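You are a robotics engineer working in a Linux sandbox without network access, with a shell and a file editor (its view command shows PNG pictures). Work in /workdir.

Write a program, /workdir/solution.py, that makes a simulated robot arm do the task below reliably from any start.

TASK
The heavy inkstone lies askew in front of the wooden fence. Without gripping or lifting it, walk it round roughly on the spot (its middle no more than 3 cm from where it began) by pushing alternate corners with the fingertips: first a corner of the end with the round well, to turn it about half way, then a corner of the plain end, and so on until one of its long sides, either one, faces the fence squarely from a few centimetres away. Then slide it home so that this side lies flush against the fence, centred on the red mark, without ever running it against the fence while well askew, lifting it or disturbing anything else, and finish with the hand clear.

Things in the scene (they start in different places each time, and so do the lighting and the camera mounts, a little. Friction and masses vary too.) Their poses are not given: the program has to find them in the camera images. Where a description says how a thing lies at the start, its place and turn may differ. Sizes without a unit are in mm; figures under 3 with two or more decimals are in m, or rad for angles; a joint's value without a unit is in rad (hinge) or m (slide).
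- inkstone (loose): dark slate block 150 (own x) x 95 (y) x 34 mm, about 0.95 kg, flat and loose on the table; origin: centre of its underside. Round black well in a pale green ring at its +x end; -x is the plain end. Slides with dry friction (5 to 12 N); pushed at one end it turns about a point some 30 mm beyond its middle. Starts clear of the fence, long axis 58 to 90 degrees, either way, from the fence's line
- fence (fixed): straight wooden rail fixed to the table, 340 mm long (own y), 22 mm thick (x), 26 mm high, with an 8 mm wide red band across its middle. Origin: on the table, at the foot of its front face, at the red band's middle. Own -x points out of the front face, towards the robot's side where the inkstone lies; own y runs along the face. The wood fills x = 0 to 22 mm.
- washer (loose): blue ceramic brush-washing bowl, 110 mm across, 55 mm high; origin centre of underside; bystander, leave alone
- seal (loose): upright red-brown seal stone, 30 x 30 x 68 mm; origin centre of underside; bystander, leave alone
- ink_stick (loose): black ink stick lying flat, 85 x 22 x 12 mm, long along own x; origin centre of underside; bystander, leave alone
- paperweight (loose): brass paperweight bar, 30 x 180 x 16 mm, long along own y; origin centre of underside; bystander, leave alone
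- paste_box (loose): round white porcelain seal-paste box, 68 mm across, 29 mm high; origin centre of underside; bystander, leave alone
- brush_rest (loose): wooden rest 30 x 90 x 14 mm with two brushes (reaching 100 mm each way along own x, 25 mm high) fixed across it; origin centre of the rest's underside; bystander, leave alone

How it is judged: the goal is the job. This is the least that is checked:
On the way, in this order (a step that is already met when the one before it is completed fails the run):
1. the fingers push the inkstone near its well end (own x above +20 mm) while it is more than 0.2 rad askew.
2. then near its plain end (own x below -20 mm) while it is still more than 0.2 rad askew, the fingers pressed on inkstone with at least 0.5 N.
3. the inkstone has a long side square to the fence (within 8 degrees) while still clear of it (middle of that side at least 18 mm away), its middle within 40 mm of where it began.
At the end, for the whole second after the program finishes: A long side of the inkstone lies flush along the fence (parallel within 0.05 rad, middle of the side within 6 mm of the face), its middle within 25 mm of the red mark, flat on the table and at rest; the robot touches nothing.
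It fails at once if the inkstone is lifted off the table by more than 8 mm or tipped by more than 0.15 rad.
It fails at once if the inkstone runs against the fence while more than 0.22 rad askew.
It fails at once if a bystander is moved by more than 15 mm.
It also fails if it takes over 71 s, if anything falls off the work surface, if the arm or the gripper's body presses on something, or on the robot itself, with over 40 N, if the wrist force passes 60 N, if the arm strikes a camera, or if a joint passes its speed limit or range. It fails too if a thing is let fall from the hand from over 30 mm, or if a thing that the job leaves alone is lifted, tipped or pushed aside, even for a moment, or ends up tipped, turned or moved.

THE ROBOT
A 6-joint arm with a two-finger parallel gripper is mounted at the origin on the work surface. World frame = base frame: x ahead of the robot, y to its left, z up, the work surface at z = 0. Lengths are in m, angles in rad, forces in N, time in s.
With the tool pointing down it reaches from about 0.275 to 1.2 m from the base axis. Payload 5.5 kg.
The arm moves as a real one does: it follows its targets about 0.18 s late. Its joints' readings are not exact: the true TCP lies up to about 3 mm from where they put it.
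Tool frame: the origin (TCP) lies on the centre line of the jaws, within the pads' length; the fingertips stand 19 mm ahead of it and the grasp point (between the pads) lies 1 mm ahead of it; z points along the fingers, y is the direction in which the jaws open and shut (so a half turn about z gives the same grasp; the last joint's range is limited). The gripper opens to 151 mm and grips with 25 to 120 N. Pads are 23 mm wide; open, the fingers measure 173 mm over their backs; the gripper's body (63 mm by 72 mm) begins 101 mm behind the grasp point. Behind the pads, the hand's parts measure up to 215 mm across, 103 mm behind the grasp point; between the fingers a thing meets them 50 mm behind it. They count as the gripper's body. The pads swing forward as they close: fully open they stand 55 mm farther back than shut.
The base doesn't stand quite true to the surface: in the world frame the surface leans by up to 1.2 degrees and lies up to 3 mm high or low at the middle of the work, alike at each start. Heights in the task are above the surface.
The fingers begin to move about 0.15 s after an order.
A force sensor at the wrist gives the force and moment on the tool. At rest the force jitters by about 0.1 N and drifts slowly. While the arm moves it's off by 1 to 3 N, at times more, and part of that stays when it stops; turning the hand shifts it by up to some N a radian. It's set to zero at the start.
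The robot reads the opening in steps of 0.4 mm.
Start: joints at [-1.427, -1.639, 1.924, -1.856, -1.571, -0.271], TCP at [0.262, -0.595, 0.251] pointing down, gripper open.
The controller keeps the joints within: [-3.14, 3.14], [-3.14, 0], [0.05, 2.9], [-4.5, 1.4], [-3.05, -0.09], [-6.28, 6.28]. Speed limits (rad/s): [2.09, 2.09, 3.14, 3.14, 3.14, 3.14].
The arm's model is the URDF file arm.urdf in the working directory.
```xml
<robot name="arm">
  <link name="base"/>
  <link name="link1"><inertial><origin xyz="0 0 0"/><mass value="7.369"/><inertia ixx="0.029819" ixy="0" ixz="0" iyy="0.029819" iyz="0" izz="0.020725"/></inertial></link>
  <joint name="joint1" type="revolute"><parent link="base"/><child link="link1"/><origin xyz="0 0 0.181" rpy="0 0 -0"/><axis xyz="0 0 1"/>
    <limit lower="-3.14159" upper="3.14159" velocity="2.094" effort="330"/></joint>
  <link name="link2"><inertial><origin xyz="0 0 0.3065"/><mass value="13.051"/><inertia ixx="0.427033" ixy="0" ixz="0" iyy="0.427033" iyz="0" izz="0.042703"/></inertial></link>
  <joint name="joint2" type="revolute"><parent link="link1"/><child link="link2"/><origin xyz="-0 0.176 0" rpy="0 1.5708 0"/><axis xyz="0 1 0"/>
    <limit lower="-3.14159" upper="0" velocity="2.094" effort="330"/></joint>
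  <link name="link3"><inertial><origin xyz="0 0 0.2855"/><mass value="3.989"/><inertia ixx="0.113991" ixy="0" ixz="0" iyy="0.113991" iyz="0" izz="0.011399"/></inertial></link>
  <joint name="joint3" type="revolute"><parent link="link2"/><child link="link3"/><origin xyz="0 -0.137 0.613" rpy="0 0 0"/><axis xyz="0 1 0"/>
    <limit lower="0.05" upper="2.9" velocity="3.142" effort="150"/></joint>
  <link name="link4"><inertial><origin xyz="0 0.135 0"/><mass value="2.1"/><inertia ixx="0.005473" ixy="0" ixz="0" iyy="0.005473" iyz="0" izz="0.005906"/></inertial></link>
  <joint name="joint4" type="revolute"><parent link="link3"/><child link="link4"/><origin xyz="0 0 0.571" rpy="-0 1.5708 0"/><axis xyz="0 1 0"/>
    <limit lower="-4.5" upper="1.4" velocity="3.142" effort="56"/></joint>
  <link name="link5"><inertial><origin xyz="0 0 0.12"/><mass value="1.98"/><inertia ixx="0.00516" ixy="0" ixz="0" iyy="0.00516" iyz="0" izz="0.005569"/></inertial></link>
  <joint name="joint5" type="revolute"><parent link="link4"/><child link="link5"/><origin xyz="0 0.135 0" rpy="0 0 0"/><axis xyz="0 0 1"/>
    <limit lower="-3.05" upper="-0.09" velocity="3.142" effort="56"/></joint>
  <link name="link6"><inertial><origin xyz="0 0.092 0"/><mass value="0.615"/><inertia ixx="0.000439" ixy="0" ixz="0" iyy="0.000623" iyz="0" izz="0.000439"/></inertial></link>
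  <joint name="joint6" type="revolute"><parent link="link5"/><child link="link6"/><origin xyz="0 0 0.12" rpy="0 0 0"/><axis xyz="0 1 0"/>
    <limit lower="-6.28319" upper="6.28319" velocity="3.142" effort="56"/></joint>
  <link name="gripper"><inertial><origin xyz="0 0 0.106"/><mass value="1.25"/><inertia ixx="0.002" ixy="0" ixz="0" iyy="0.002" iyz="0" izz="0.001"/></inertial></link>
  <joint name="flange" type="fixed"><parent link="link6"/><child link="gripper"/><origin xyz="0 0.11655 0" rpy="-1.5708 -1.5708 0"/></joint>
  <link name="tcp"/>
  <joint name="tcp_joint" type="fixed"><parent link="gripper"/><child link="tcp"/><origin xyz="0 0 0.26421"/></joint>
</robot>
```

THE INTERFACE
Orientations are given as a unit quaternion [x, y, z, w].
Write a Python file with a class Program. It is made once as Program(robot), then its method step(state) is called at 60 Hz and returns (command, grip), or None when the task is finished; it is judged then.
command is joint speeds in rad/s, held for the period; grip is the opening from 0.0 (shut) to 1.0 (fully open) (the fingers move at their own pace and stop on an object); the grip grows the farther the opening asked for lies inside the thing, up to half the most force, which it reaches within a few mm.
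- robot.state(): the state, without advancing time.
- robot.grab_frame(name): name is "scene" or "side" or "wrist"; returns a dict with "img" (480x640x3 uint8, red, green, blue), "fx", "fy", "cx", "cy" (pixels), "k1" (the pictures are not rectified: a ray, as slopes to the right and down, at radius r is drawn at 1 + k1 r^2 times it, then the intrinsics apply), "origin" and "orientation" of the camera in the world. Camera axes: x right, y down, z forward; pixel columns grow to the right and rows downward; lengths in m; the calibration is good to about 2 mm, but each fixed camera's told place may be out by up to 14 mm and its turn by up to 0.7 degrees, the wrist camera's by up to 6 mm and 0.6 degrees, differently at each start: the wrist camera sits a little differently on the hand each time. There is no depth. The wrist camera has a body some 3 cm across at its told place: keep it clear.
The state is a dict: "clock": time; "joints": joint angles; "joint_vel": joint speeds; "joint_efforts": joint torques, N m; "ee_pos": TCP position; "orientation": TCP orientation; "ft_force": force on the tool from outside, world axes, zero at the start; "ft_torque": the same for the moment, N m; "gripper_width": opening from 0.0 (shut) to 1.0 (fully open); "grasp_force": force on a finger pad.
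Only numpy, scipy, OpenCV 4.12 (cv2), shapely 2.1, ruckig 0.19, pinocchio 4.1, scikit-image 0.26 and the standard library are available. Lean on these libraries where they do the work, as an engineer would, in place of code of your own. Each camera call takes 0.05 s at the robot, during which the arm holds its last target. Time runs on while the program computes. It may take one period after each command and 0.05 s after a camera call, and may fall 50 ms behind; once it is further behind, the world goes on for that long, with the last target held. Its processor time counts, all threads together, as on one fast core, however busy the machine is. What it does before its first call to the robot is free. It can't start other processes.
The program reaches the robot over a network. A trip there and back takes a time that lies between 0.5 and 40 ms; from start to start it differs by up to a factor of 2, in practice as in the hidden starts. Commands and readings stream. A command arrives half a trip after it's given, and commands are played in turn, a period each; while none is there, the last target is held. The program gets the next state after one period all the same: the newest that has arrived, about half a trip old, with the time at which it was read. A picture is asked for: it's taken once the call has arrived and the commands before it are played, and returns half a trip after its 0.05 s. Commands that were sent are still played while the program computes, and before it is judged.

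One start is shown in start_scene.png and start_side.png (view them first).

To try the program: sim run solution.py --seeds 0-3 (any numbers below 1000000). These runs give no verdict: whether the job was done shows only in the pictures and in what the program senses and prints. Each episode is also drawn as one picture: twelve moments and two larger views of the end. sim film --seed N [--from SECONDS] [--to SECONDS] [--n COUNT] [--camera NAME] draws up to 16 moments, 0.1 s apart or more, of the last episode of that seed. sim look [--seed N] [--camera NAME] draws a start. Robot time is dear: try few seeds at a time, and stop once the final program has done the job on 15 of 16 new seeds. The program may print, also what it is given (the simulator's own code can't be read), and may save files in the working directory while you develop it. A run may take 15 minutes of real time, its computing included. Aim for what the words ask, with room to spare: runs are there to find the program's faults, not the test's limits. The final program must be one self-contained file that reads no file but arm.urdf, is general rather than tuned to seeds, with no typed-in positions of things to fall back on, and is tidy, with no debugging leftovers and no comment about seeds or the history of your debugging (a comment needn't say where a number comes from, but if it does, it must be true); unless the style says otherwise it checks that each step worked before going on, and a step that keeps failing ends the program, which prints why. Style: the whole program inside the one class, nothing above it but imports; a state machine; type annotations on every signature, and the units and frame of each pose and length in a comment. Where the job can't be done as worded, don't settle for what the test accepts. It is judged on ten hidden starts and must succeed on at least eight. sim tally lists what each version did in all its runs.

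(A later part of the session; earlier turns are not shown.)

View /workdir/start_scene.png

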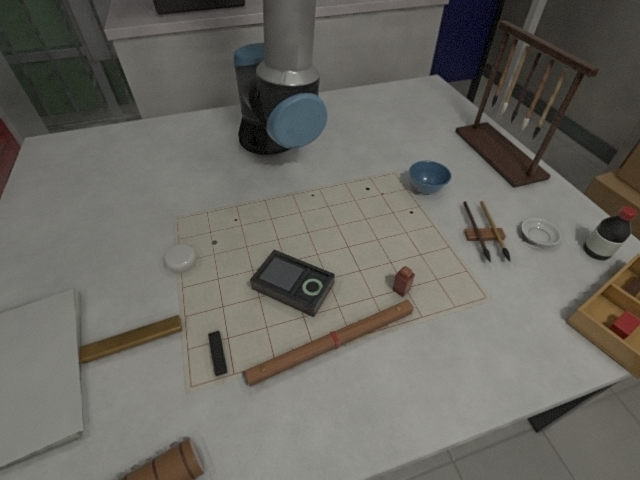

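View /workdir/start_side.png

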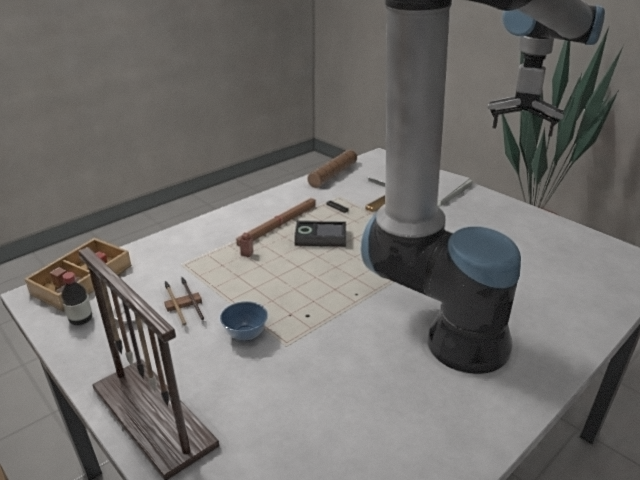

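```bash
cd /workdir; cat > solution.py <<'E'
from collections.abc import Generator
from itertools import combinations, product
from typing import Any

import cv2
import numpy as np
import pinocchio as pin
from ruckig import InputParameter, Ruckig, Synchronization, Trajectory
from scipy import ndimage
from scipy.optimize import least_squares
from scipy.spatial.transform import Rotation


class Program:
    """Walks the inkstone round by alternate corners, then slides it against the fence.

    States: locate -> survey -> (take_corner -> turn, once per corner) -> take_side
    -> slide -> seat -> verify -> done. A step that keeps failing leads to give_up.
    Each state is a generator that yields joint speeds and returns the next state's name.

    Units are m, rad, N and s throughout. A "pose" is (x, y, yaw) in the world frame unless
    its comment names another frame. The hand always points down; its yaw is that of the
    tool's x axis, which is the side that pushes and the side the wrist camera is on.
    """

    class Failure(Exception):
        """A step cannot be completed; the message says why."""

    PERIOD = 1 / 60  # s

    # Boxes as (low corner, high corner): m, each in the thing's own frame.
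    BOXES = {
        "stone": np.array([[-0.075, -0.0475, 0.0], [0.075, 0.0475, 0.034]]),
        "fence": np.array([[0.0, -0.17, 0.0], [0.022, 0.17, 0.026]]),
    }
    HALF_WIDTH = 0.0475  # m, stone frame y of a long side
    WELL_X = 0.042  # m, stone frame x of the well's centre
    RING_RADIUS = 0.016  # m, from the well's centre to the middle of the green ring
    BAND_HALF = 0.004  # m, fence frame y of the red band's edges

    # The hand.
    TIP_AHEAD = 0.019  # m, tool frame z of the shut fingertips
    TIP_HALF = np.array([0.0115, 0.010])  # m, tool frame x and y of the shut tips' corner
    FULL_OPENING = 0.151  # m, between the pads
    FINGER_LINK = 0.080  # m, radius of the arc on which a pad swings
    YAW_RANGE = 5.0  # rad, world yaw either way that keeps the last joint in range
    CLEAR_ROWS = 230  # px, the wrist picture's rows that the hand never covers

    # Heights of the fingertips: m above the surface.
    SURVEY_HEIGHT = 0.21
    HOVER_HEIGHT = 0.08
    PUSH_HEIGHT = 0.012

    # Pushing.
    CORNER_X = 0.063  # m, stone frame |x| at which a long side is pushed to turn the stone
    CANT = 0.5  # rad, hand's yaw off the side's normal, so that one edge of the tips touches
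    STANDOFF = 0.009  # m, between the tips and the stone while the hand goes down or up
    PIVOT = np.array([0.028, 0.005])  # m, stone frame, across the middle from the pushed corner
    TURN_STROKE = 0.2  # rad, most turn between two looks
    DRIFT_LIMIT = 0.026  # m, from the middle's starting place; a corner is given up here
    SQUARE = 0.06  # rad, skew at which the walk is over
    SLIDE_OPENING = 0.08  # m, between the pads for the two-finger slide
    SLIDE_STROKE = 0.02  # m, most travel towards the fence between two looks
    SLIDE_SLANT = 0.6  # most sideways travel per unit of travel towards the fence
    SEAT_GAP = 0.004  # m, from the fence's face, where the slide hands over to touch
    SEAT_FORCE = 7.0  # N, rise above sliding friction that means the fence is met
    FORCE_LIMIT = 30.0  # N, any move is stopped here

    # Speeds of the TCP: m/s along each world axis.
    TRAVEL_SPEED = 0.4
    LOWER_SPEED = 0.08
    PUSH_SPEED = 0.04
    SEAT_SPEED = 0.004

    MAX_CORNERS = 5
    MAX_TRIES = 3

    def __init__(self, robot: Any) -> None:
        self.robot = robot
        self.model = pin.buildModelFromUrdf("arm.urdf")
        self.data = self.model.createData()
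        self.tcp = self.model.getFrameId("tcp")
        self.states = {
            "locate": self.locate,
            "survey": self.survey,
            "take_corner": self.take_corner,
            "turn": self.turn,
            "take_side": self.take_side,
            "slide": self.slide,
            "seat": self.seat,
            "verify": self.verify,
            "give_up": self.give_up,
        }
        self.failures: dict[str, int] = {}

        self.stone = np.zeros(3)  # pose, latest estimate
        self.fence = np.zeros(3)  # pose
        self.spot = np.zeros(2)  # m, world x and y at which the stone's middle began
        self.mount = np.zeros(6)  # wrist camera's error: shift (m), turn (rad), camera frame
        self.surface = np.zeros(3)  # world z at the spot (m), slopes along world x and y
        self.corners_pushed = 0
        self.sense = 1.0  # +1 while the stone is turned anticlockwise, -1 clockwise

        self.sensed = robot.state()
        self.joints = np.array(self.sensed["joints"])  # rad, commanded
        x, y, self.z = self.sensed["ee_pos"]  # m, world; z is the TCP's commanded height
        axes = Rotation.from_quat(self.sensed["orientation"]).as_matrix()
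        self.hand = np.array([x, y, np.arctan2(axes[1, 0], axes[0, 0])])  # pose, commanded
        self.opening = 0.0  # m, commanded between the pads

        self.state = "locate"
        self.routine = self.locate()

    def step(self, state: dict[str, Any]) -> tuple[np.ndarray, float] | None:
        self.sensed = state
        while self.state != "done":
            try:
                return next(self.routine), self.opening / self.FULL_OPENING
            except StopIteration as finished:
                self.enter(finished.value)
            except self.Failure as failure:
                print(f"Stopping in state {self.state}: {failure}")
                self.enter("done" if self.state == "give_up" else "give_up")
        return None

    def enter(self, name: str) -> None:
        self.state = name
        if name != "done":
            self.routine = self.states[name]()

    def count_failure(self, reason: str) -> None:
        """Allows another try, unless the same thing has gone wrong too often."""
        self.failures[reason] = self.failures.get(reason, 0) + 1
        if self.failures[reason] >= self.MAX_TRIES:
            raise self.Failure(f"{reason} ({self.MAX_TRIES} tries)")
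        print(f"Trying again: {reason}")

    # ---------------------------------------------------------------- states

    def locate(self) -> Generator[np.ndarray, None, str]:
        """Finds the stone and the fence roughly with the scene camera."""
        yield from self.wait(0.05)
        view, places = self.top_view(self.robot.grab_frame("scene"))
        stone, fence = self.find_stone(view, places), self.find_fence(view, places)  # poses
        if stone is None or fence is None:
            self.count_failure("the scene camera does not show the inkstone and the fence")
            return "locate"
        self.stone, self.fence, self.spot = stone, fence, stone[:2]
        return "survey"

    def survey(self) -> Generator[np.ndarray, None, str]:
        """Looks from three sides to fix both poses, the surface and the camera's mount."""
        facing = 0.0 if np.cos(self.stone[2] - self.fence[2]) > 0 else np.pi  # rad, stone frame
        first_push = self.corner_pose(1.0, -np.sign(self.skew()), 0.0)  # pose
        side = np.sign(np.sin(first_push[2] - self.stone[2] - facing))
        targets = [  # poses, each brought to the middle of the picture's clear rows
            self.compose(self.stone, (0.0, 0.0, facing - side * np.pi / 2)),
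            self.compose(self.fence, (-0.035, 0.0, 0.0)),
            self.compose(self.stone, (0.0, 0.0, facing + side * np.pi / 2)),
        ]
        sightings = []
        for target in targets:
            frame = yield from self.view_from_above(target)
            sightings.append(self.sight(frame, "stone", self.stone, 0.035))
            sightings.append(self.sight(frame, "fence", self.fence, 0.035))
        if not self.calibrate([s for s in sightings if s is not None]):
            self.count_failure("the wrist camera's views do not agree")
            return "survey"
        self.spot = self.stone[:2]
        return "take_corner"

    def take_corner(self) -> Generator[np.ndarray, None, str]:
        """Sets the shut fingertips against the next corner."""
        if self.corners_pushed >= self.MAX_CORNERS:
            raise self.Failure(f"the inkstone is still askew after {self.MAX_CORNERS} corners")
        self.sense = -np.sign(self.skew())
        self.opening = 0.0
        corner = (self.pushed_end(), self.sense)
        yield from self.move(self.corner_pose(*corner, self.STANDOFF), self.HOVER_HEIGHT, self.TRAVEL_SPEED)
        yield from self.track(self.stone)
        if not (yield from self.lower(self.corner_pose(*corner, self.STANDOFF))):
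            return "take_corner"
        yield from self.move(self.corner_pose(*corner, 0.0), self.PUSH_HEIGHT, self.PUSH_SPEED)
        return "turn"

    def turn(self) -> Generator[np.ndarray, None, str]:
        """Swings one corner round in short strokes, looking after each."""
        end = self.pushed_end()
        goal = self.skew() / 2 if self.corners_pushed == 0 else 0.0  # rad, skew to stop at
        pivot = self.PIVOT * (-end, end * self.sense)  # m, stone frame
        while (left := self.sense * (goal - self.skew())) > self.SQUARE / 2:
            angle = self.sense * left / np.ceil(left / self.TURN_STROKE)  # rad
            before = self.stone  # pose
            expected = self.compose(self.compose(before, (*pivot, angle)), (*-pivot, 0.0))  # pose
            if self.drift(expected) > max(self.DRIFT_LIMIT, self.drift(before)):
                break
            yield from self.push_to(expected)
            if self.wrap(self.stone[2] - before[2]) / angle < 0.25:
                self.count_failure("the inkstone does not turn when pushed")
                yield from self.withdraw()
                return "take_corner"
        self.corners_pushed += 1
        yield from self.withdraw()
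        return "take_side" if abs(self.skew()) < self.SQUARE else "take_corner"

    def take_side(self) -> Generator[np.ndarray, None, str]:
        """Sets the parted fingertips against the long side that faces away from the fence."""
        self.opening = self.SLIDE_OPENING
        yield from self.move(self.side_pose(self.STANDOFF), self.HOVER_HEIGHT, self.TRAVEL_SPEED)
        yield from self.track(self.stone)
        if not (yield from self.lower(self.side_pose(self.STANDOFF))):
            return "take_side"
        yield from self.move(self.side_pose(self.SEAT_GAP / 2), self.PUSH_HEIGHT, self.PUSH_SPEED)
        return "slide"

    def slide(self) -> Generator[np.ndarray, None, str]:
        """Pushes the stone, held square by two fingers, to just short of the red mark."""
        while (left := self.gap() - self.SEAT_GAP) > self.SEAT_GAP / 2:
            travel = left / np.ceil(left / self.SLIDE_STROKE)  # m, fence frame x
            x, y, yaw = self.relative(self.fence, self.stone)  # stone's pose, fence frame
            slant = np.clip(-y / max(travel, 0.8 * left), -self.SLIDE_SLANT, self.SLIDE_SLANT)
            yield from self.push_to(self.compose(self.fence, (x + travel, y + slant * travel, yaw - self.skew())))
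            if abs(self.skew()) > 2 * self.SQUARE:
                self.count_failure("the inkstone swings askew in the slide")
                yield from self.withdraw()
                return "take_corner"
            if self.relative(self.fence, self.stone)[0] - x < 0.25 * travel:
                self.count_failure("the inkstone does not slide when pushed")
                yield from self.withdraw()
                return "take_side"
        return "seat"

    def seat(self) -> Generator[np.ndarray, None, str]:
        """Creeps on until the force rises above sliding friction, then lets go."""
        ahead = np.array([np.cos(self.fence[2]), np.sin(self.fence[2]), 0.0])  # world, into the fence
        goal = self.hand + ahead * (self.gap() + self.SEAT_GAP)  # pose
        for command in self.path(goal, self.z, self.SEAT_SPEED):
            yield command
            if -ahead @ self.sensed["ft_force"] > 12.0 + self.SEAT_FORCE:
                break
        yield from self.withdraw()
        return "verify"

    def verify(self) -> Generator[np.ndarray, None, str]:
        """Checks from above, with the hand clear, that the stone is flush and centred."""
        middle = self.relative(self.fence, self.stone)[:2]  # m, fence frame
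        yield from self.view_from_above(self.compose(self.fence, (*middle, 0.0)))
        yield from self.track(self.stone)
        off_mark = self.relative(self.fence, self.stone)[1]  # m, fence frame y
        result = f"gap {self.gap() * 1e3:.1f} mm, skew {self.skew():.3f} rad, {off_mark * 1e3:.1f} mm off the mark"
        if self.gap() > 0.003 or abs(self.skew()) > 0.025:
            self.count_failure("the inkstone is not flush with the fence")
            return "take_side"
        if abs(off_mark) > 0.012:
            raise self.Failure(f"the inkstone is flush but not centred: {result}")
        print(f"The inkstone is home: {result}")
        return "done"

    def give_up(self) -> Generator[np.ndarray, None, str]:
        """Leaves the hand clear of everything."""
        if self.z < self.tcp_z(self.hand, self.HOVER_HEIGHT):
            yield from self.withdraw()
        yield from self.wait(0.4)
        return "done"

    # -------------------------------------------------------------- geometry

    @staticmethod
    def wrap(angle: float) -> float:
        """The same angle (rad) within half a turn of zero."""
        return (angle + np.pi) % (2 * np.pi) - np.pi

    @staticmethod
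    def compose(frame: np.ndarray, local: np.ndarray | tuple[float, ...]) -> np.ndarray:
        """The world pose of a pose given in the frame whose world pose is `frame`."""
        c, s = np.cos(frame[2]), np.sin(frame[2])
        return frame + np.array([[c, -s, 0], [s, c, 0], [0, 0, 1]]) @ local

    @staticmethod
    def relative(frame: np.ndarray, pose: np.ndarray) -> np.ndarray:
        """A world pose as seen in the frame whose world pose is `frame`."""
        c, s = np.cos(frame[2]), np.sin(frame[2])
        return np.array([[c, s, 0], [-s, c, 0], [0, 0, 1]]) @ (pose - frame)

    def skew(self) -> float:
        """Angle (rad) from the fence's line to the stone's long axis, the shorter way."""
        return self.wrap(2 * (self.stone[2] - self.fence[2]) - np.pi) / 2

    def gap(self) -> float:
        """Distance (m, fence frame x) from the middle of the nearer long side to the face."""
        return -self.relative(self.fence, self.stone)[0] - self.HALF_WIDTH * np.cos(self.skew())

    def drift(self, pose: np.ndarray) -> float:
        """Distance (m) from where the stone's middle began to a pose."""
        return float(np.linalg.norm(pose[:2] - self.spot))

    def pushed_end(self) -> float:
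        """+1 when it is the well end's turn to be pushed, -1 when it is the plain end's."""
        return -1.0 if self.corners_pushed % 2 else 1.0

    def corner_pose(self, end: float, sense: float, standoff: float) -> np.ndarray:
        """Hand pose `standoff` (m) off the corner of `end` that turns the stone in `sense`."""
        # Pose of the tips' leading edge, stone frame.
        edge = (
            end * self.CORNER_X,
            -end * sense * (self.HALF_WIDTH + standoff),
            sense * (end * np.pi / 2 + self.CANT),
        )
        return self.compose(self.compose(self.stone, edge), (*self.TIP_HALF * (-1, sense), 0.0))

    def side_pose(self, standoff: float) -> np.ndarray:
        """Hand pose `standoff` (m) off the long side that faces away from the fence."""
        middle = np.array([*self.stone[:2], self.fence[2] + self.skew()])  # pose, facing the fence
        return self.compose(middle, (-self.HALF_WIDTH - self.TIP_HALF[0] - standoff, 0.0, 0.0))

    def surface_z(self, places: np.ndarray) -> np.ndarray:
        """World z (m) of the surface under places whose first two values are world x and y (m)."""
        return self.surface[0] + (places[..., :2] - self.spot) @ self.surface[1:]

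    def tcp_z(self, pose: np.ndarray, height: float) -> float:
        """World z (m) of the TCP with the fingertips `height` (m) above the surface at a pose."""
        swing = self.FINGER_LINK - np.sqrt(self.FINGER_LINK**2 - (self.opening / 2) ** 2)  # m, tool -z
        return float(self.surface_z(pose) + height + self.TIP_AHEAD - swing)

    # ---------------------------------------------------------------- motion

    def wait(self, seconds: float) -> Generator[np.ndarray, None, None]:
        for _ in range(round(seconds / self.PERIOD)):
            yield np.zeros(6)

    def command(self, pose: np.ndarray, z: float) -> np.ndarray:
        """Joint speeds that take the target to a nearby hand pose and world z (m) in one period."""
        c, s = np.cos(pose[2]), np.sin(pose[2])
        axes = np.array([[c, s, 0.0], [s, -c, 0.0], [0.0, 0.0, -1.0]])  # tool axes, world frame
        joints = self.joints
        for _ in range(2):
            jacobian = pin.computeFrameJacobian(self.model, self.data, joints, self.tcp, pin.LOCAL_WORLD_ALIGNED)
            pin.framesForwardKinematics(self.model, self.data, joints)
            now = self.data.oMf[self.tcp]
            error = np.r_[(*pose[:2], z) - now.translation, pin.log3(axes @ now.rotation.T)]
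            joints = joints + np.linalg.solve(jacobian, error)
        speeds = (joints - self.joints) / self.PERIOD
        self.joints, self.hand, self.z = joints, pose, z
        return speeds

    def path(self, pose: np.ndarray, z: float, speed: float) -> Generator[np.ndarray, None, None]:
        """Joint speeds along a straight, jerk-limited path to a hand pose and world z (m)."""
        yaw = self.hand[2] + self.wrap(pose[2] - self.hand[2])  # rad, world
        if abs(yaw) > self.YAW_RANGE:
            yaw = self.wrap(yaw)
        request = InputParameter(4)  # world x (m), y (m), yaw (rad), z (m)
        request.current_position = [*self.hand, self.z]
        request.target_position = [*pose[:2], yaw, z]
        request.max_velocity = [speed, speed, 1.8, speed]
        request.max_acceleration = [0.9, 0.9, 5.0, 0.9]
        request.max_jerk = [6.0, 6.0, 30.0, 6.0]
        request.synchronization = Synchronization.Phase
        trajectory = Trajectory(4)
        Ruckig(4).calculate(request, trajectory)
        for tick in range(1, int(np.ceil(trajectory.duration / self.PERIOD)) + 1):
            place = trajectory.at_time(min(tick * self.PERIOD, trajectory.duration))[0]
            yield self.command(np.array(place[:3]), place[3])

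    def move(self, pose: np.ndarray, height: float, speed: float) -> Generator[np.ndarray, None, None]:
        """Moves to a hand pose with the tips `height` (m) above the surface, watching the force."""
        for command in self.path(pose, self.tcp_z(pose, height), speed):
            yield command
            if np.linalg.norm(self.sensed["ft_force"]) > self.FORCE_LIMIT:
                raise self.Failure("the hand met more force than sliding the inkstone takes")

    def lower(self, pose: np.ndarray) -> Generator[np.ndarray, None, bool]:
        """Lowers the tips to pushing height at a hand pose; stays up and says False if it cannot."""
        if abs(self.sensed["gripper_width"] * self.FULL_OPENING - self.opening) > 0.003:
            self.count_failure("the fingers have not reached their opening")
            return False
        yield from self.move(pose, self.HOVER_HEIGHT - 0.03, self.TRAVEL_SPEED)
        unloaded = self.sensed["ft_force"][2]  # N, world z
        for command in self.path(pose, self.tcp_z(pose, self.PUSH_HEIGHT), self.LOWER_SPEED):
            yield command
            if self.sensed["ft_force"][2] - unloaded > 10.0:
                yield from self.path(pose, self.tcp_z(pose, self.HOVER_HEIGHT), self.TRAVEL_SPEED)
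                self.count_failure("the fingertips meet something on the way down")
                return False
        return True

    def push_to(self, pose: np.ndarray) -> Generator[np.ndarray, None, None]:
        """Moves the hand as if it were fixed to a stone that goes to `pose`, then looks."""
        hold = self.relative(self.stone, self.hand)  # hand pose, stone frame
        yield from self.move(self.compose(pose, hold), self.PUSH_HEIGHT, self.PUSH_SPEED)
        yield from self.track(pose)

    def withdraw(self) -> Generator[np.ndarray, None, None]:
        """Backs the tips off the stone, then raises them."""
        clear = self.compose(self.hand, (-self.STANDOFF, 0.0, 0.0))  # pose
        yield from self.path(clear, self.z, self.LOWER_SPEED)
        yield from self.wait(0.1)
        yield from self.path(clear, self.tcp_z(clear, self.HOVER_HEIGHT), self.TRAVEL_SPEED)

    # ------------------------------------------------- rough search, scene camera

    @staticmethod
    def to_pixels(frame: dict[str, Any], points: np.ndarray, mount: np.ndarray) -> np.ndarray:
        """Pixels (column, row) of world points (m), given the camera's mounting error."""
        told = (points - frame["origin"]) @ Rotation.from_quat(frame["orientation"]).as_matrix()
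        rays = (told - mount[:3]) @ Rotation.from_rotvec(mount[3:]).as_matrix()  # m, camera frame
        slopes = rays[..., :2] / rays[..., 2:]
        slopes *= 1 + frame["k1"] * np.sum(slopes**2, axis=-1, keepdims=True)
        return slopes * (frame["fx"], frame["fy"]) + (frame["cx"], frame["cy"])

    @staticmethod
    def shade(colours: np.ndarray, name: str) -> np.ndarray:
        """How strongly RGB colours show the named material."""
        red, green, blue = np.moveaxis(colours.astype(np.float32) + 8, -1, 0)
        if name == "stone":
            return -np.log(red)
        tint = {"fence": red - blue, "band": red - 2 * green + blue, "ring": green - red}[name]
        return 3 * tint / (red + green + blue)

    CELL = 0.003  # m, world, side of a top view's cell

    def top_view(self, frame: dict[str, Any]) -> tuple[np.ndarray, np.ndarray]:
        """The arm's reach seen from above at the fence's height, and each cell's world x, y (m)."""
        x, y = np.meshgrid(np.arange(0.2, 1.0, self.CELL), np.arange(-0.55, 0.55, self.CELL))
        points = np.dstack([x, y, np.full_like(x, self.BOXES["fence"][1, 2])])  # m, world
        pixels = self.to_pixels(frame, points, np.zeros(6)).astype(np.float32)
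        view = cv2.remap(frame["img"], pixels, None, cv2.INTER_LINEAR, borderValue=(128, 128, 128))
        return view, points[..., :2]

    def rectangle_contrast(self, image: np.ndarray, half: np.ndarray, yaw: float) -> np.ndarray:
        """Per cell, a rectangle's mean less its border's; half sizes in m, world yaw in rad."""
        border = 0.018  # m
        cells = int((np.linalg.norm(half) + border) / self.CELL) + 1
        y, x = np.mgrid[-cells : cells + 1, -cells : cells + 1] * self.CELL  # m, from the centre
        c, s = np.cos(yaw), np.sin(yaw)
        beyond = np.maximum(abs(c * x + s * y) - half[0], abs(c * y - s * x) - half[1])  # m
        inside, around = beyond <= 0, (beyond > 0) & (beyond < border)
        return cv2.filter2D(image, -1, inside / inside.sum() - around / around.sum())

    def find_stone(self, view: np.ndarray, places: np.ndarray) -> np.ndarray | None:
        """Pose of the dark rectangle that has a pale green ring at one end."""
        radius = np.hypot(*np.mgrid[-9:10, -9:10]) * self.CELL  # m, from the well's centre
        on_ring = abs(radius - self.RING_RADIUS) < self.CELL
        off_ring = ~on_ring & (radius < 1.6 * self.RING_RADIUS)
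        dark = self.shade(view, "stone")
        kernel = on_ring / on_ring.sum() - off_ring / off_ring.sum()
        ring = cv2.filter2D(2 * self.shade(view, "ring") - dark, -1, kernel)
        best, pose = 0.05, None
        for axis in np.radians(np.arange(0, 180, 5)):
            body = self.rectangle_contrast(dark, self.BOXES["stone"][1, :2], axis).clip(0)
            for yaw in (axis, axis - np.pi):
                to_well = np.round(np.array([np.sin(yaw), np.cos(yaw)]) * self.WELL_X / self.CELL)  # cells
                _, score, _, (column, row) = cv2.minMaxLoc(body * np.roll(ring, -to_well.astype(int), (0, 1)))
                if score > best:
                    best, pose = score, np.array([*places[row, column], yaw])
        return pose

    def find_fence(self, view: np.ndarray, places: np.ndarray) -> np.ndarray | None:
        """Pose of the wooden bar of the fence's size, with its front towards the robot."""
        wood = self.shade(view, "fence").clip(0, 0.6)
        half = np.ptp(self.BOXES["fence"], axis=0)[:2] / 2  # m, fence frame
        best, pose = 0.2, None
        for yaw in np.radians(np.arange(-90, 90, 2)):
            _, score, _, (column, row) = cv2.minMaxLoc(self.rectangle_contrast(wood, half, yaw))
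            if score > best:
                best, pose = score, self.compose(np.array([*places[row, column], yaw]), (-half[0], 0.0, 0.0))
        return pose

    # ------------------------------------------------ outline fitting, wrist camera

    def view_from_above(self, target: np.ndarray) -> Generator[np.ndarray, None, dict[str, Any]]:
        """Takes a wrist picture from survey height with the pose `target` in its clear rows."""
        aim = np.array([0.048, 0.022, 0.0])  # m, ahead of and right of the hand
        yield from self.move(self.compose(target, aim * (-1, 1, 0)), self.SURVEY_HEIGHT, self.TRAVEL_SPEED)
        yield from self.wait(0.5)
        return self.robot.grab_frame("wrist")

    def track(self, expected: np.ndarray) -> Generator[np.ndarray, None, None]:
        """Lets the arm settle and measures the stone's pose near an expected pose."""
        for attempt in range(1, self.MAX_TRIES + 1):
            yield from self.wait(0.35)
            sighting = self.sight(self.robot.grab_frame("wrist"), "stone", expected, 0.01 * attempt)
            if sighting is not None:
                self.stone = sighting["pose"]
                return
        raise self.Failure("the wrist camera has lost the inkstone")

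    def project(self, frame: dict[str, Any], pose: np.ndarray, points: np.ndarray) -> np.ndarray:
        """Wrist pixels of points (m) given in the own frame of a thing at a pose."""
        world = Rotation.from_rotvec((0.0, 0.0, pose[2])).apply(points) + (*pose[:2], 0.0)  # m
        world[:, 2] += self.surface_z(world)
        return self.to_pixels(frame, world, self.mount)

    def outline(self, frame: dict[str, Any], name: str, pose: np.ndarray) -> tuple[np.ndarray, np.ndarray, np.ndarray]:
        """Points (m, own frame) on a thing's outline, their outward pixel normals, which are the band's."""
        box = self.BOXES[name]
        eye = np.array([*self.relative(pose, frame["origin"])[:2], frame["origin"][2]])  # m, own frame
        faces_eye = np.array([eye < box[0], eye > box[1]])
        edges = []  # (both ends, a point inside the material) in m, own frame, and whether the band's
        for (a, b), i, j in product(combinations(range(3), 2), (0, 1), (0, 1)):
            if b == 2 and faces_eye[i, a] != faces_eye[j, b]:
                ends = box.copy()
                ends[:, a], ends[:, b] = box[i, a], box[j, b]
                edges.append((ends, box.mean(axis=0), False))
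        if name == "fence":
            for y in (-self.BAND_HALF, self.BAND_HALF):
                ends = np.array([[x, y, box[1, 2]] for x in box[:, 0]])
                edges.append((ends, ends.mean(axis=0) * (1, 0, 1), True))
        points, normals, on_band = [], [], []
        for (start, stop), inside, is_band in edges:
            count = max(10, int(np.linalg.norm(stop - start) / 0.004))
            along = np.linspace(start, stop, count)[1:-1]
            pixels = self.project(frame, pose, along)
            normal = np.gradient(pixels, axis=0)[:, ::-1] * (1, -1)
            outward = np.sign(np.sum(normal * (pixels - self.project(frame, pose, inside[None]))))
            points.append(along)
            normals.append(outward * normal / np.linalg.norm(normal, axis=1, keepdims=True))
            on_band.append(np.full(len(along), is_band))
        return np.vstack(points), np.vstack(normals), np.concatenate(on_band)

    def in_view(self, frame: dict[str, Any], pixels: np.ndarray) -> np.ndarray:
        """Which pixels lie in the clear rows of a wrist picture."""
        return np.all((pixels > 2) & (pixels < (frame["img"].shape[1] - 3, self.CLEAR_ROWS)), axis=-1)

    def scan(self, frame: dict[str, Any], name: str, pose: np.ndarray, span: int) -> tuple[np.ndarray, np.ndarray, np.ndarray]:
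        """Visible outline points (m, own frame), normals, and edge strength `span` px each way."""
        points, normals, on_band = self.outline(frame, name, pose)
        lines = self.project(frame, pose, points)[:, None] + normals[:, None] * np.arange(-span, span + 1)[:, None]
        colours = cv2.remap(frame["img"], lines.astype(np.float32), None, cv2.INTER_LINEAR, borderMode=cv2.BORDER_REPLICATE)
        material = np.where(on_band[:, None], self.shade(colours, "band"), self.shade(colours, name))
        visible = self.in_view(frame, lines)
        strength = -ndimage.gaussian_filter1d(material, 1.0, order=1, mode="nearest") * visible
        keep = visible.any(axis=1)
        return points[keep], normals[keep], strength[keep].clip(0)

    def sight(self, frame: dict[str, Any], name: str, pose: np.ndarray, reach: float) -> dict[str, Any] | None:
        """Fits a thing's outline within `reach` (m) of a pose; None if the picture does not bear it out."""
        scale = np.array([1.0, 1.0, 1 / self.BOXES[name].max()])  # pose change per m at the thing's ends
        grid = np.array(list(product(np.linspace(-1, 1, 15), repeat=3)))
        while reach > 0.002:
            span = int(3 * reach * frame["fx"] / frame["origin"][2]) + 2  # px
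            points, normals, strength = self.scan(frame, name, pose, span)
            if len(points) < 20:
                return None
            pixels = self.project(frame, pose, points)
            moved = [self.project(frame, pose + change, points) for change in np.diag(scale * reach / 10)]
            rates = 10 * np.sum((np.array(moved) - pixels) * normals, axis=2)  # px per reach
            columns = np.rint(grid @ rates + span).astype(int).clip(0, 2 * span)
            support = ndimage.maximum_filter1d(strength.clip(0, 0.2), 2 * (span // 40) + 1)
            support = ndimage.gaussian_filter1d(support, span / 40)
            scores = support[np.arange(len(points)), columns].mean(axis=1)
            pose = pose + grid[np.argmax(scores * (1 - 0.01 * np.sum(grid**2, axis=1)))] * scale * reach
            reach /= 3

        span = 3  # px
        points, normals, strength = self.scan(frame, name, pose, span)
        found = (strength.max(axis=1) > 0.04) & (abs(strength.argmax(axis=1) - span) < span)
        if found.sum() < max(20, 0.5 * len(points)):
            return None
        weights = strength[found] ** 4
        offsets = weights @ np.arange(-span, span + 1) / weights.sum(axis=1)  # px
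        points, normals = points[found], normals[found]
        pixels = self.project(frame, pose, points) + normals * offsets[:, None]
        sighting = {"frame": frame, "name": name, "points": points, "normals": normals, "pixels": pixels}

        def residuals(change: np.ndarray) -> np.ndarray:
            return np.r_[self.misfit(sighting, pose + change * scale), change / 0.005]

        sighting["pose"] = pose + scale * least_squares(residuals, np.zeros(3), loss="soft_l1", x_scale=0.001).x
        return sighting

    def misfit(self, sighting: dict[str, Any], pose: np.ndarray) -> np.ndarray:
        """Distances (px) from the edges seen to the outline of the thing at a pose."""
        pixels = self.project(sighting["frame"], pose, sighting["points"])
        return np.sum((pixels - sighting["pixels"]) * sighting["normals"], axis=1)

    def calibrate(self, sightings: list[dict[str, Any]]) -> bool:
        """Fits both poses, the mount and the surface to all sightings; says whether they agree."""
        if any(sum(s["name"] == name for s in sightings) < 2 for name in self.BOXES):
            return False
        # Expected sizes: mount's shift (m) and turn (rad), surface's height (m) and slopes.
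        spread = np.array([0.003] * 3 + [0.006] * 3 + [0.003, 0.012, 0.012])

        def residuals(values: np.ndarray) -> np.ndarray:
            self.stone, self.fence, self.mount, self.surface = np.split(values.copy(), [3, 6, 12])
            poses = {"stone": self.stone, "fence": self.fence}
            return np.concatenate([self.misfit(s, poses[s["name"]]) for s in sightings] + [values[6:] / spread])

        start = np.r_[self.stone, self.fence, self.mount, self.surface]
        fit = least_squares(residuals, start, loss="soft_l1", x_scale="jac")
        return bool(np.percentile(abs(residuals(fit.x)), 80) < 1.5)
E
cat > off.py <<'E'
import pickle,glob,time,cv2,numpy as np
from solution import Program
np.set_printoptions(precision=4,suppress=True,linewidth=150)
rows=[]
def draw(P,f,ss):
    im=f['img'][...,::-1].copy()
    for s in ss:
        if s is None: continue
        for p in s['pixels']: cv2.circle(im,tuple(np.rint(p).astype(int).tolist()),1,(0,255,0),-1)
    return im
for fn in sorted(glob.glob('data/p_*')):
    l=pickle.load(open(fn,'rb'))
    class R: state=lambda s:l[0]['st']
    P=Program(R()); t=time.process_time()
    v,pl=P.top_view(l[0]); P.stone=P.find_stone(v,pl);P.fence=P.find_fence(v,pl);P.spot=P.stone[:2]
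    print(P.stone,P.fence,time.process_time()-t)
    S=[];ims=[]
    for f in l:
        if f['name']!='wrist':continue
        t=time.process_time()
        ss=[P.sight(f,'stone',P.stone,.035),P.sight(f,'fence',P.fence,.035)]
        print('  ',[None if s is None else (s['pose'],len(s['points'])) for s in ss],time.process_time()-t)
        S+=[s for s in ss if s];ims.append(draw(P,f,ss)[:260])
    t=time.process_time();print(P.calibrate(S),P.stone,P.fence,P.mount,P.surface,time.process_time()-t,'rel',P.relative(P.fence,P.stone))
    print([round(float(np.std(P.misfit(s,getattr(P,s['name'])))),2) for s in S])
    rows.append(np.hstack(ims[:3]))
cv2.imwrite('m.png',np.vstack(rows))
E
python3 off.py
```

View /workdir/m.png

```text
[ 0.5    -0.055   0.1745] [ 0.66   -0.0464  0.0349] 0.5550617280000001
   [(array([ 0.4978, -0.0574,  0.1627]), 112), (array([ 0.6563, -0.0466,  0.029 ]), 87)] 0.18901161500000008
   [(array([ 0.4903, -0.0597,  0.1597]), 37), (array([ 0.6548, -0.0481,  0.0316]), 190)] 0.20355824600000005
   [(array([ 0.5217, -0.048 , -0.0065]), 35), (array([ 0.6569, -0.0471,  0.0325]), 67)] 0.13919948800000004
   [(array([ 0.4956, -0.0596,  0.159 ]), 54), None] 0.1574689010000001
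False [ 0.4951 -0.0585  0.1588] [ 0.6562 -0.0472  0.0366] [-0.0035  0.01   -0.0006  0.0258  0.009  -0.0051] [-0.0017  0.0369 -0.0141] 0.30094720100000005 rel [-0.1614 -0.0054  0.1222]
[1.74, 0.57, 2.43, 0.98, 9.22, 0.75, 1.1]
[ 0.569   0.107  -0.1745] [ 0.7142  0.0609 -0.1745] 0.6242359099999999
   [(array([ 0.5819,  0.0737, -0.1762]), 34), (array([ 0.7108,  0.0578, -0.1929]), 81)] 0.056508365000000005
   [(array([ 0.5699,  0.095 , -0.1731]), 77), (array([ 0.709 ,  0.0493, -0.1679]), 34)] 0.1471847500000001
   [(array([ 0.5792,  0.0934, -0.1771]), 68), (array([ 0.7181,  0.0483, -0.1852]), 80)] 0.1881529470000003
   [(array([ 0.5801,  0.0935, -0.1705]), 76), None] 0.1376160679999998
False [ 0.5784  0.0955 -0.1772] [ 0.7142  0.051  -0.1975] [ 0.0049 -0.003  -0.001  -0.0038 -0.0171 -0.0017] [-0.0002  0.0326  0.0313] 0.33619059699999987 rel [-0.1418  0.017   0.0203]
[3.4, 1.79, 3.97, 1.5, 0.56, 1.77, 2.01]
[ 0.392   0.353  -1.1345] [0.7172 0.0597 0.2094] 0.634940887
   [None, (array([0.7163, 0.0659, 0.1897]), 74)] 0.0780022279999999
   [None, (array([0.7131, 0.0364, 0.1929]), 21)] 0.11828619200000023
   [None, (array([0.7081, 0.0591, 0.1842]), 75)] 0.11069423400000034
   [None, None] 0.0761671900000005
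False [ 0.392   0.353  -1.1345] [0.7172 0.0597 0.2094] [0. 0. 0. 0. 0. 0.] [0. 0. 0.] 1.9250000000248235e-05 rel [-0.2572  0.3545 -1.3439]
[3.13, 0.69, 13.14]
[ 0.557  -0.01   -0.0873] [ 0.7051 -0.0295 -0.1396] 0.6398641139999999
   [(array([ 0.5724, -0.0133, -0.039 ]), 76), (array([ 0.7138, -0.031 , -0.1812]), 101)] 0.1648033059999996
   [(array([ 0.5726, -0.0159, -0.0386]), 76), None] 0.17432903400000033
   [(array([ 0.5752, -0.0207, -0.0415]), 47), (array([ 0.719 ,  0.005 , -0.2106]), 42)] 0.15601846800000008
   [(array([ 0.5822, -0.0165, -0.0382]), 73), None] 0.1296444180000007
True [ 0.5758 -0.017  -0.0342] [ 0.7199 -0.033  -0.0969] [-0.0008  0.003  -0.0019  0.0152  0.0022 -0.0047] [-0.0032 -0.0303  0.1991] 0.2391178439999999 rel [-0.145   0.002   0.0626]
[2.58, 0.85, 0.56, 0.9, 1.37, 5.69]
```

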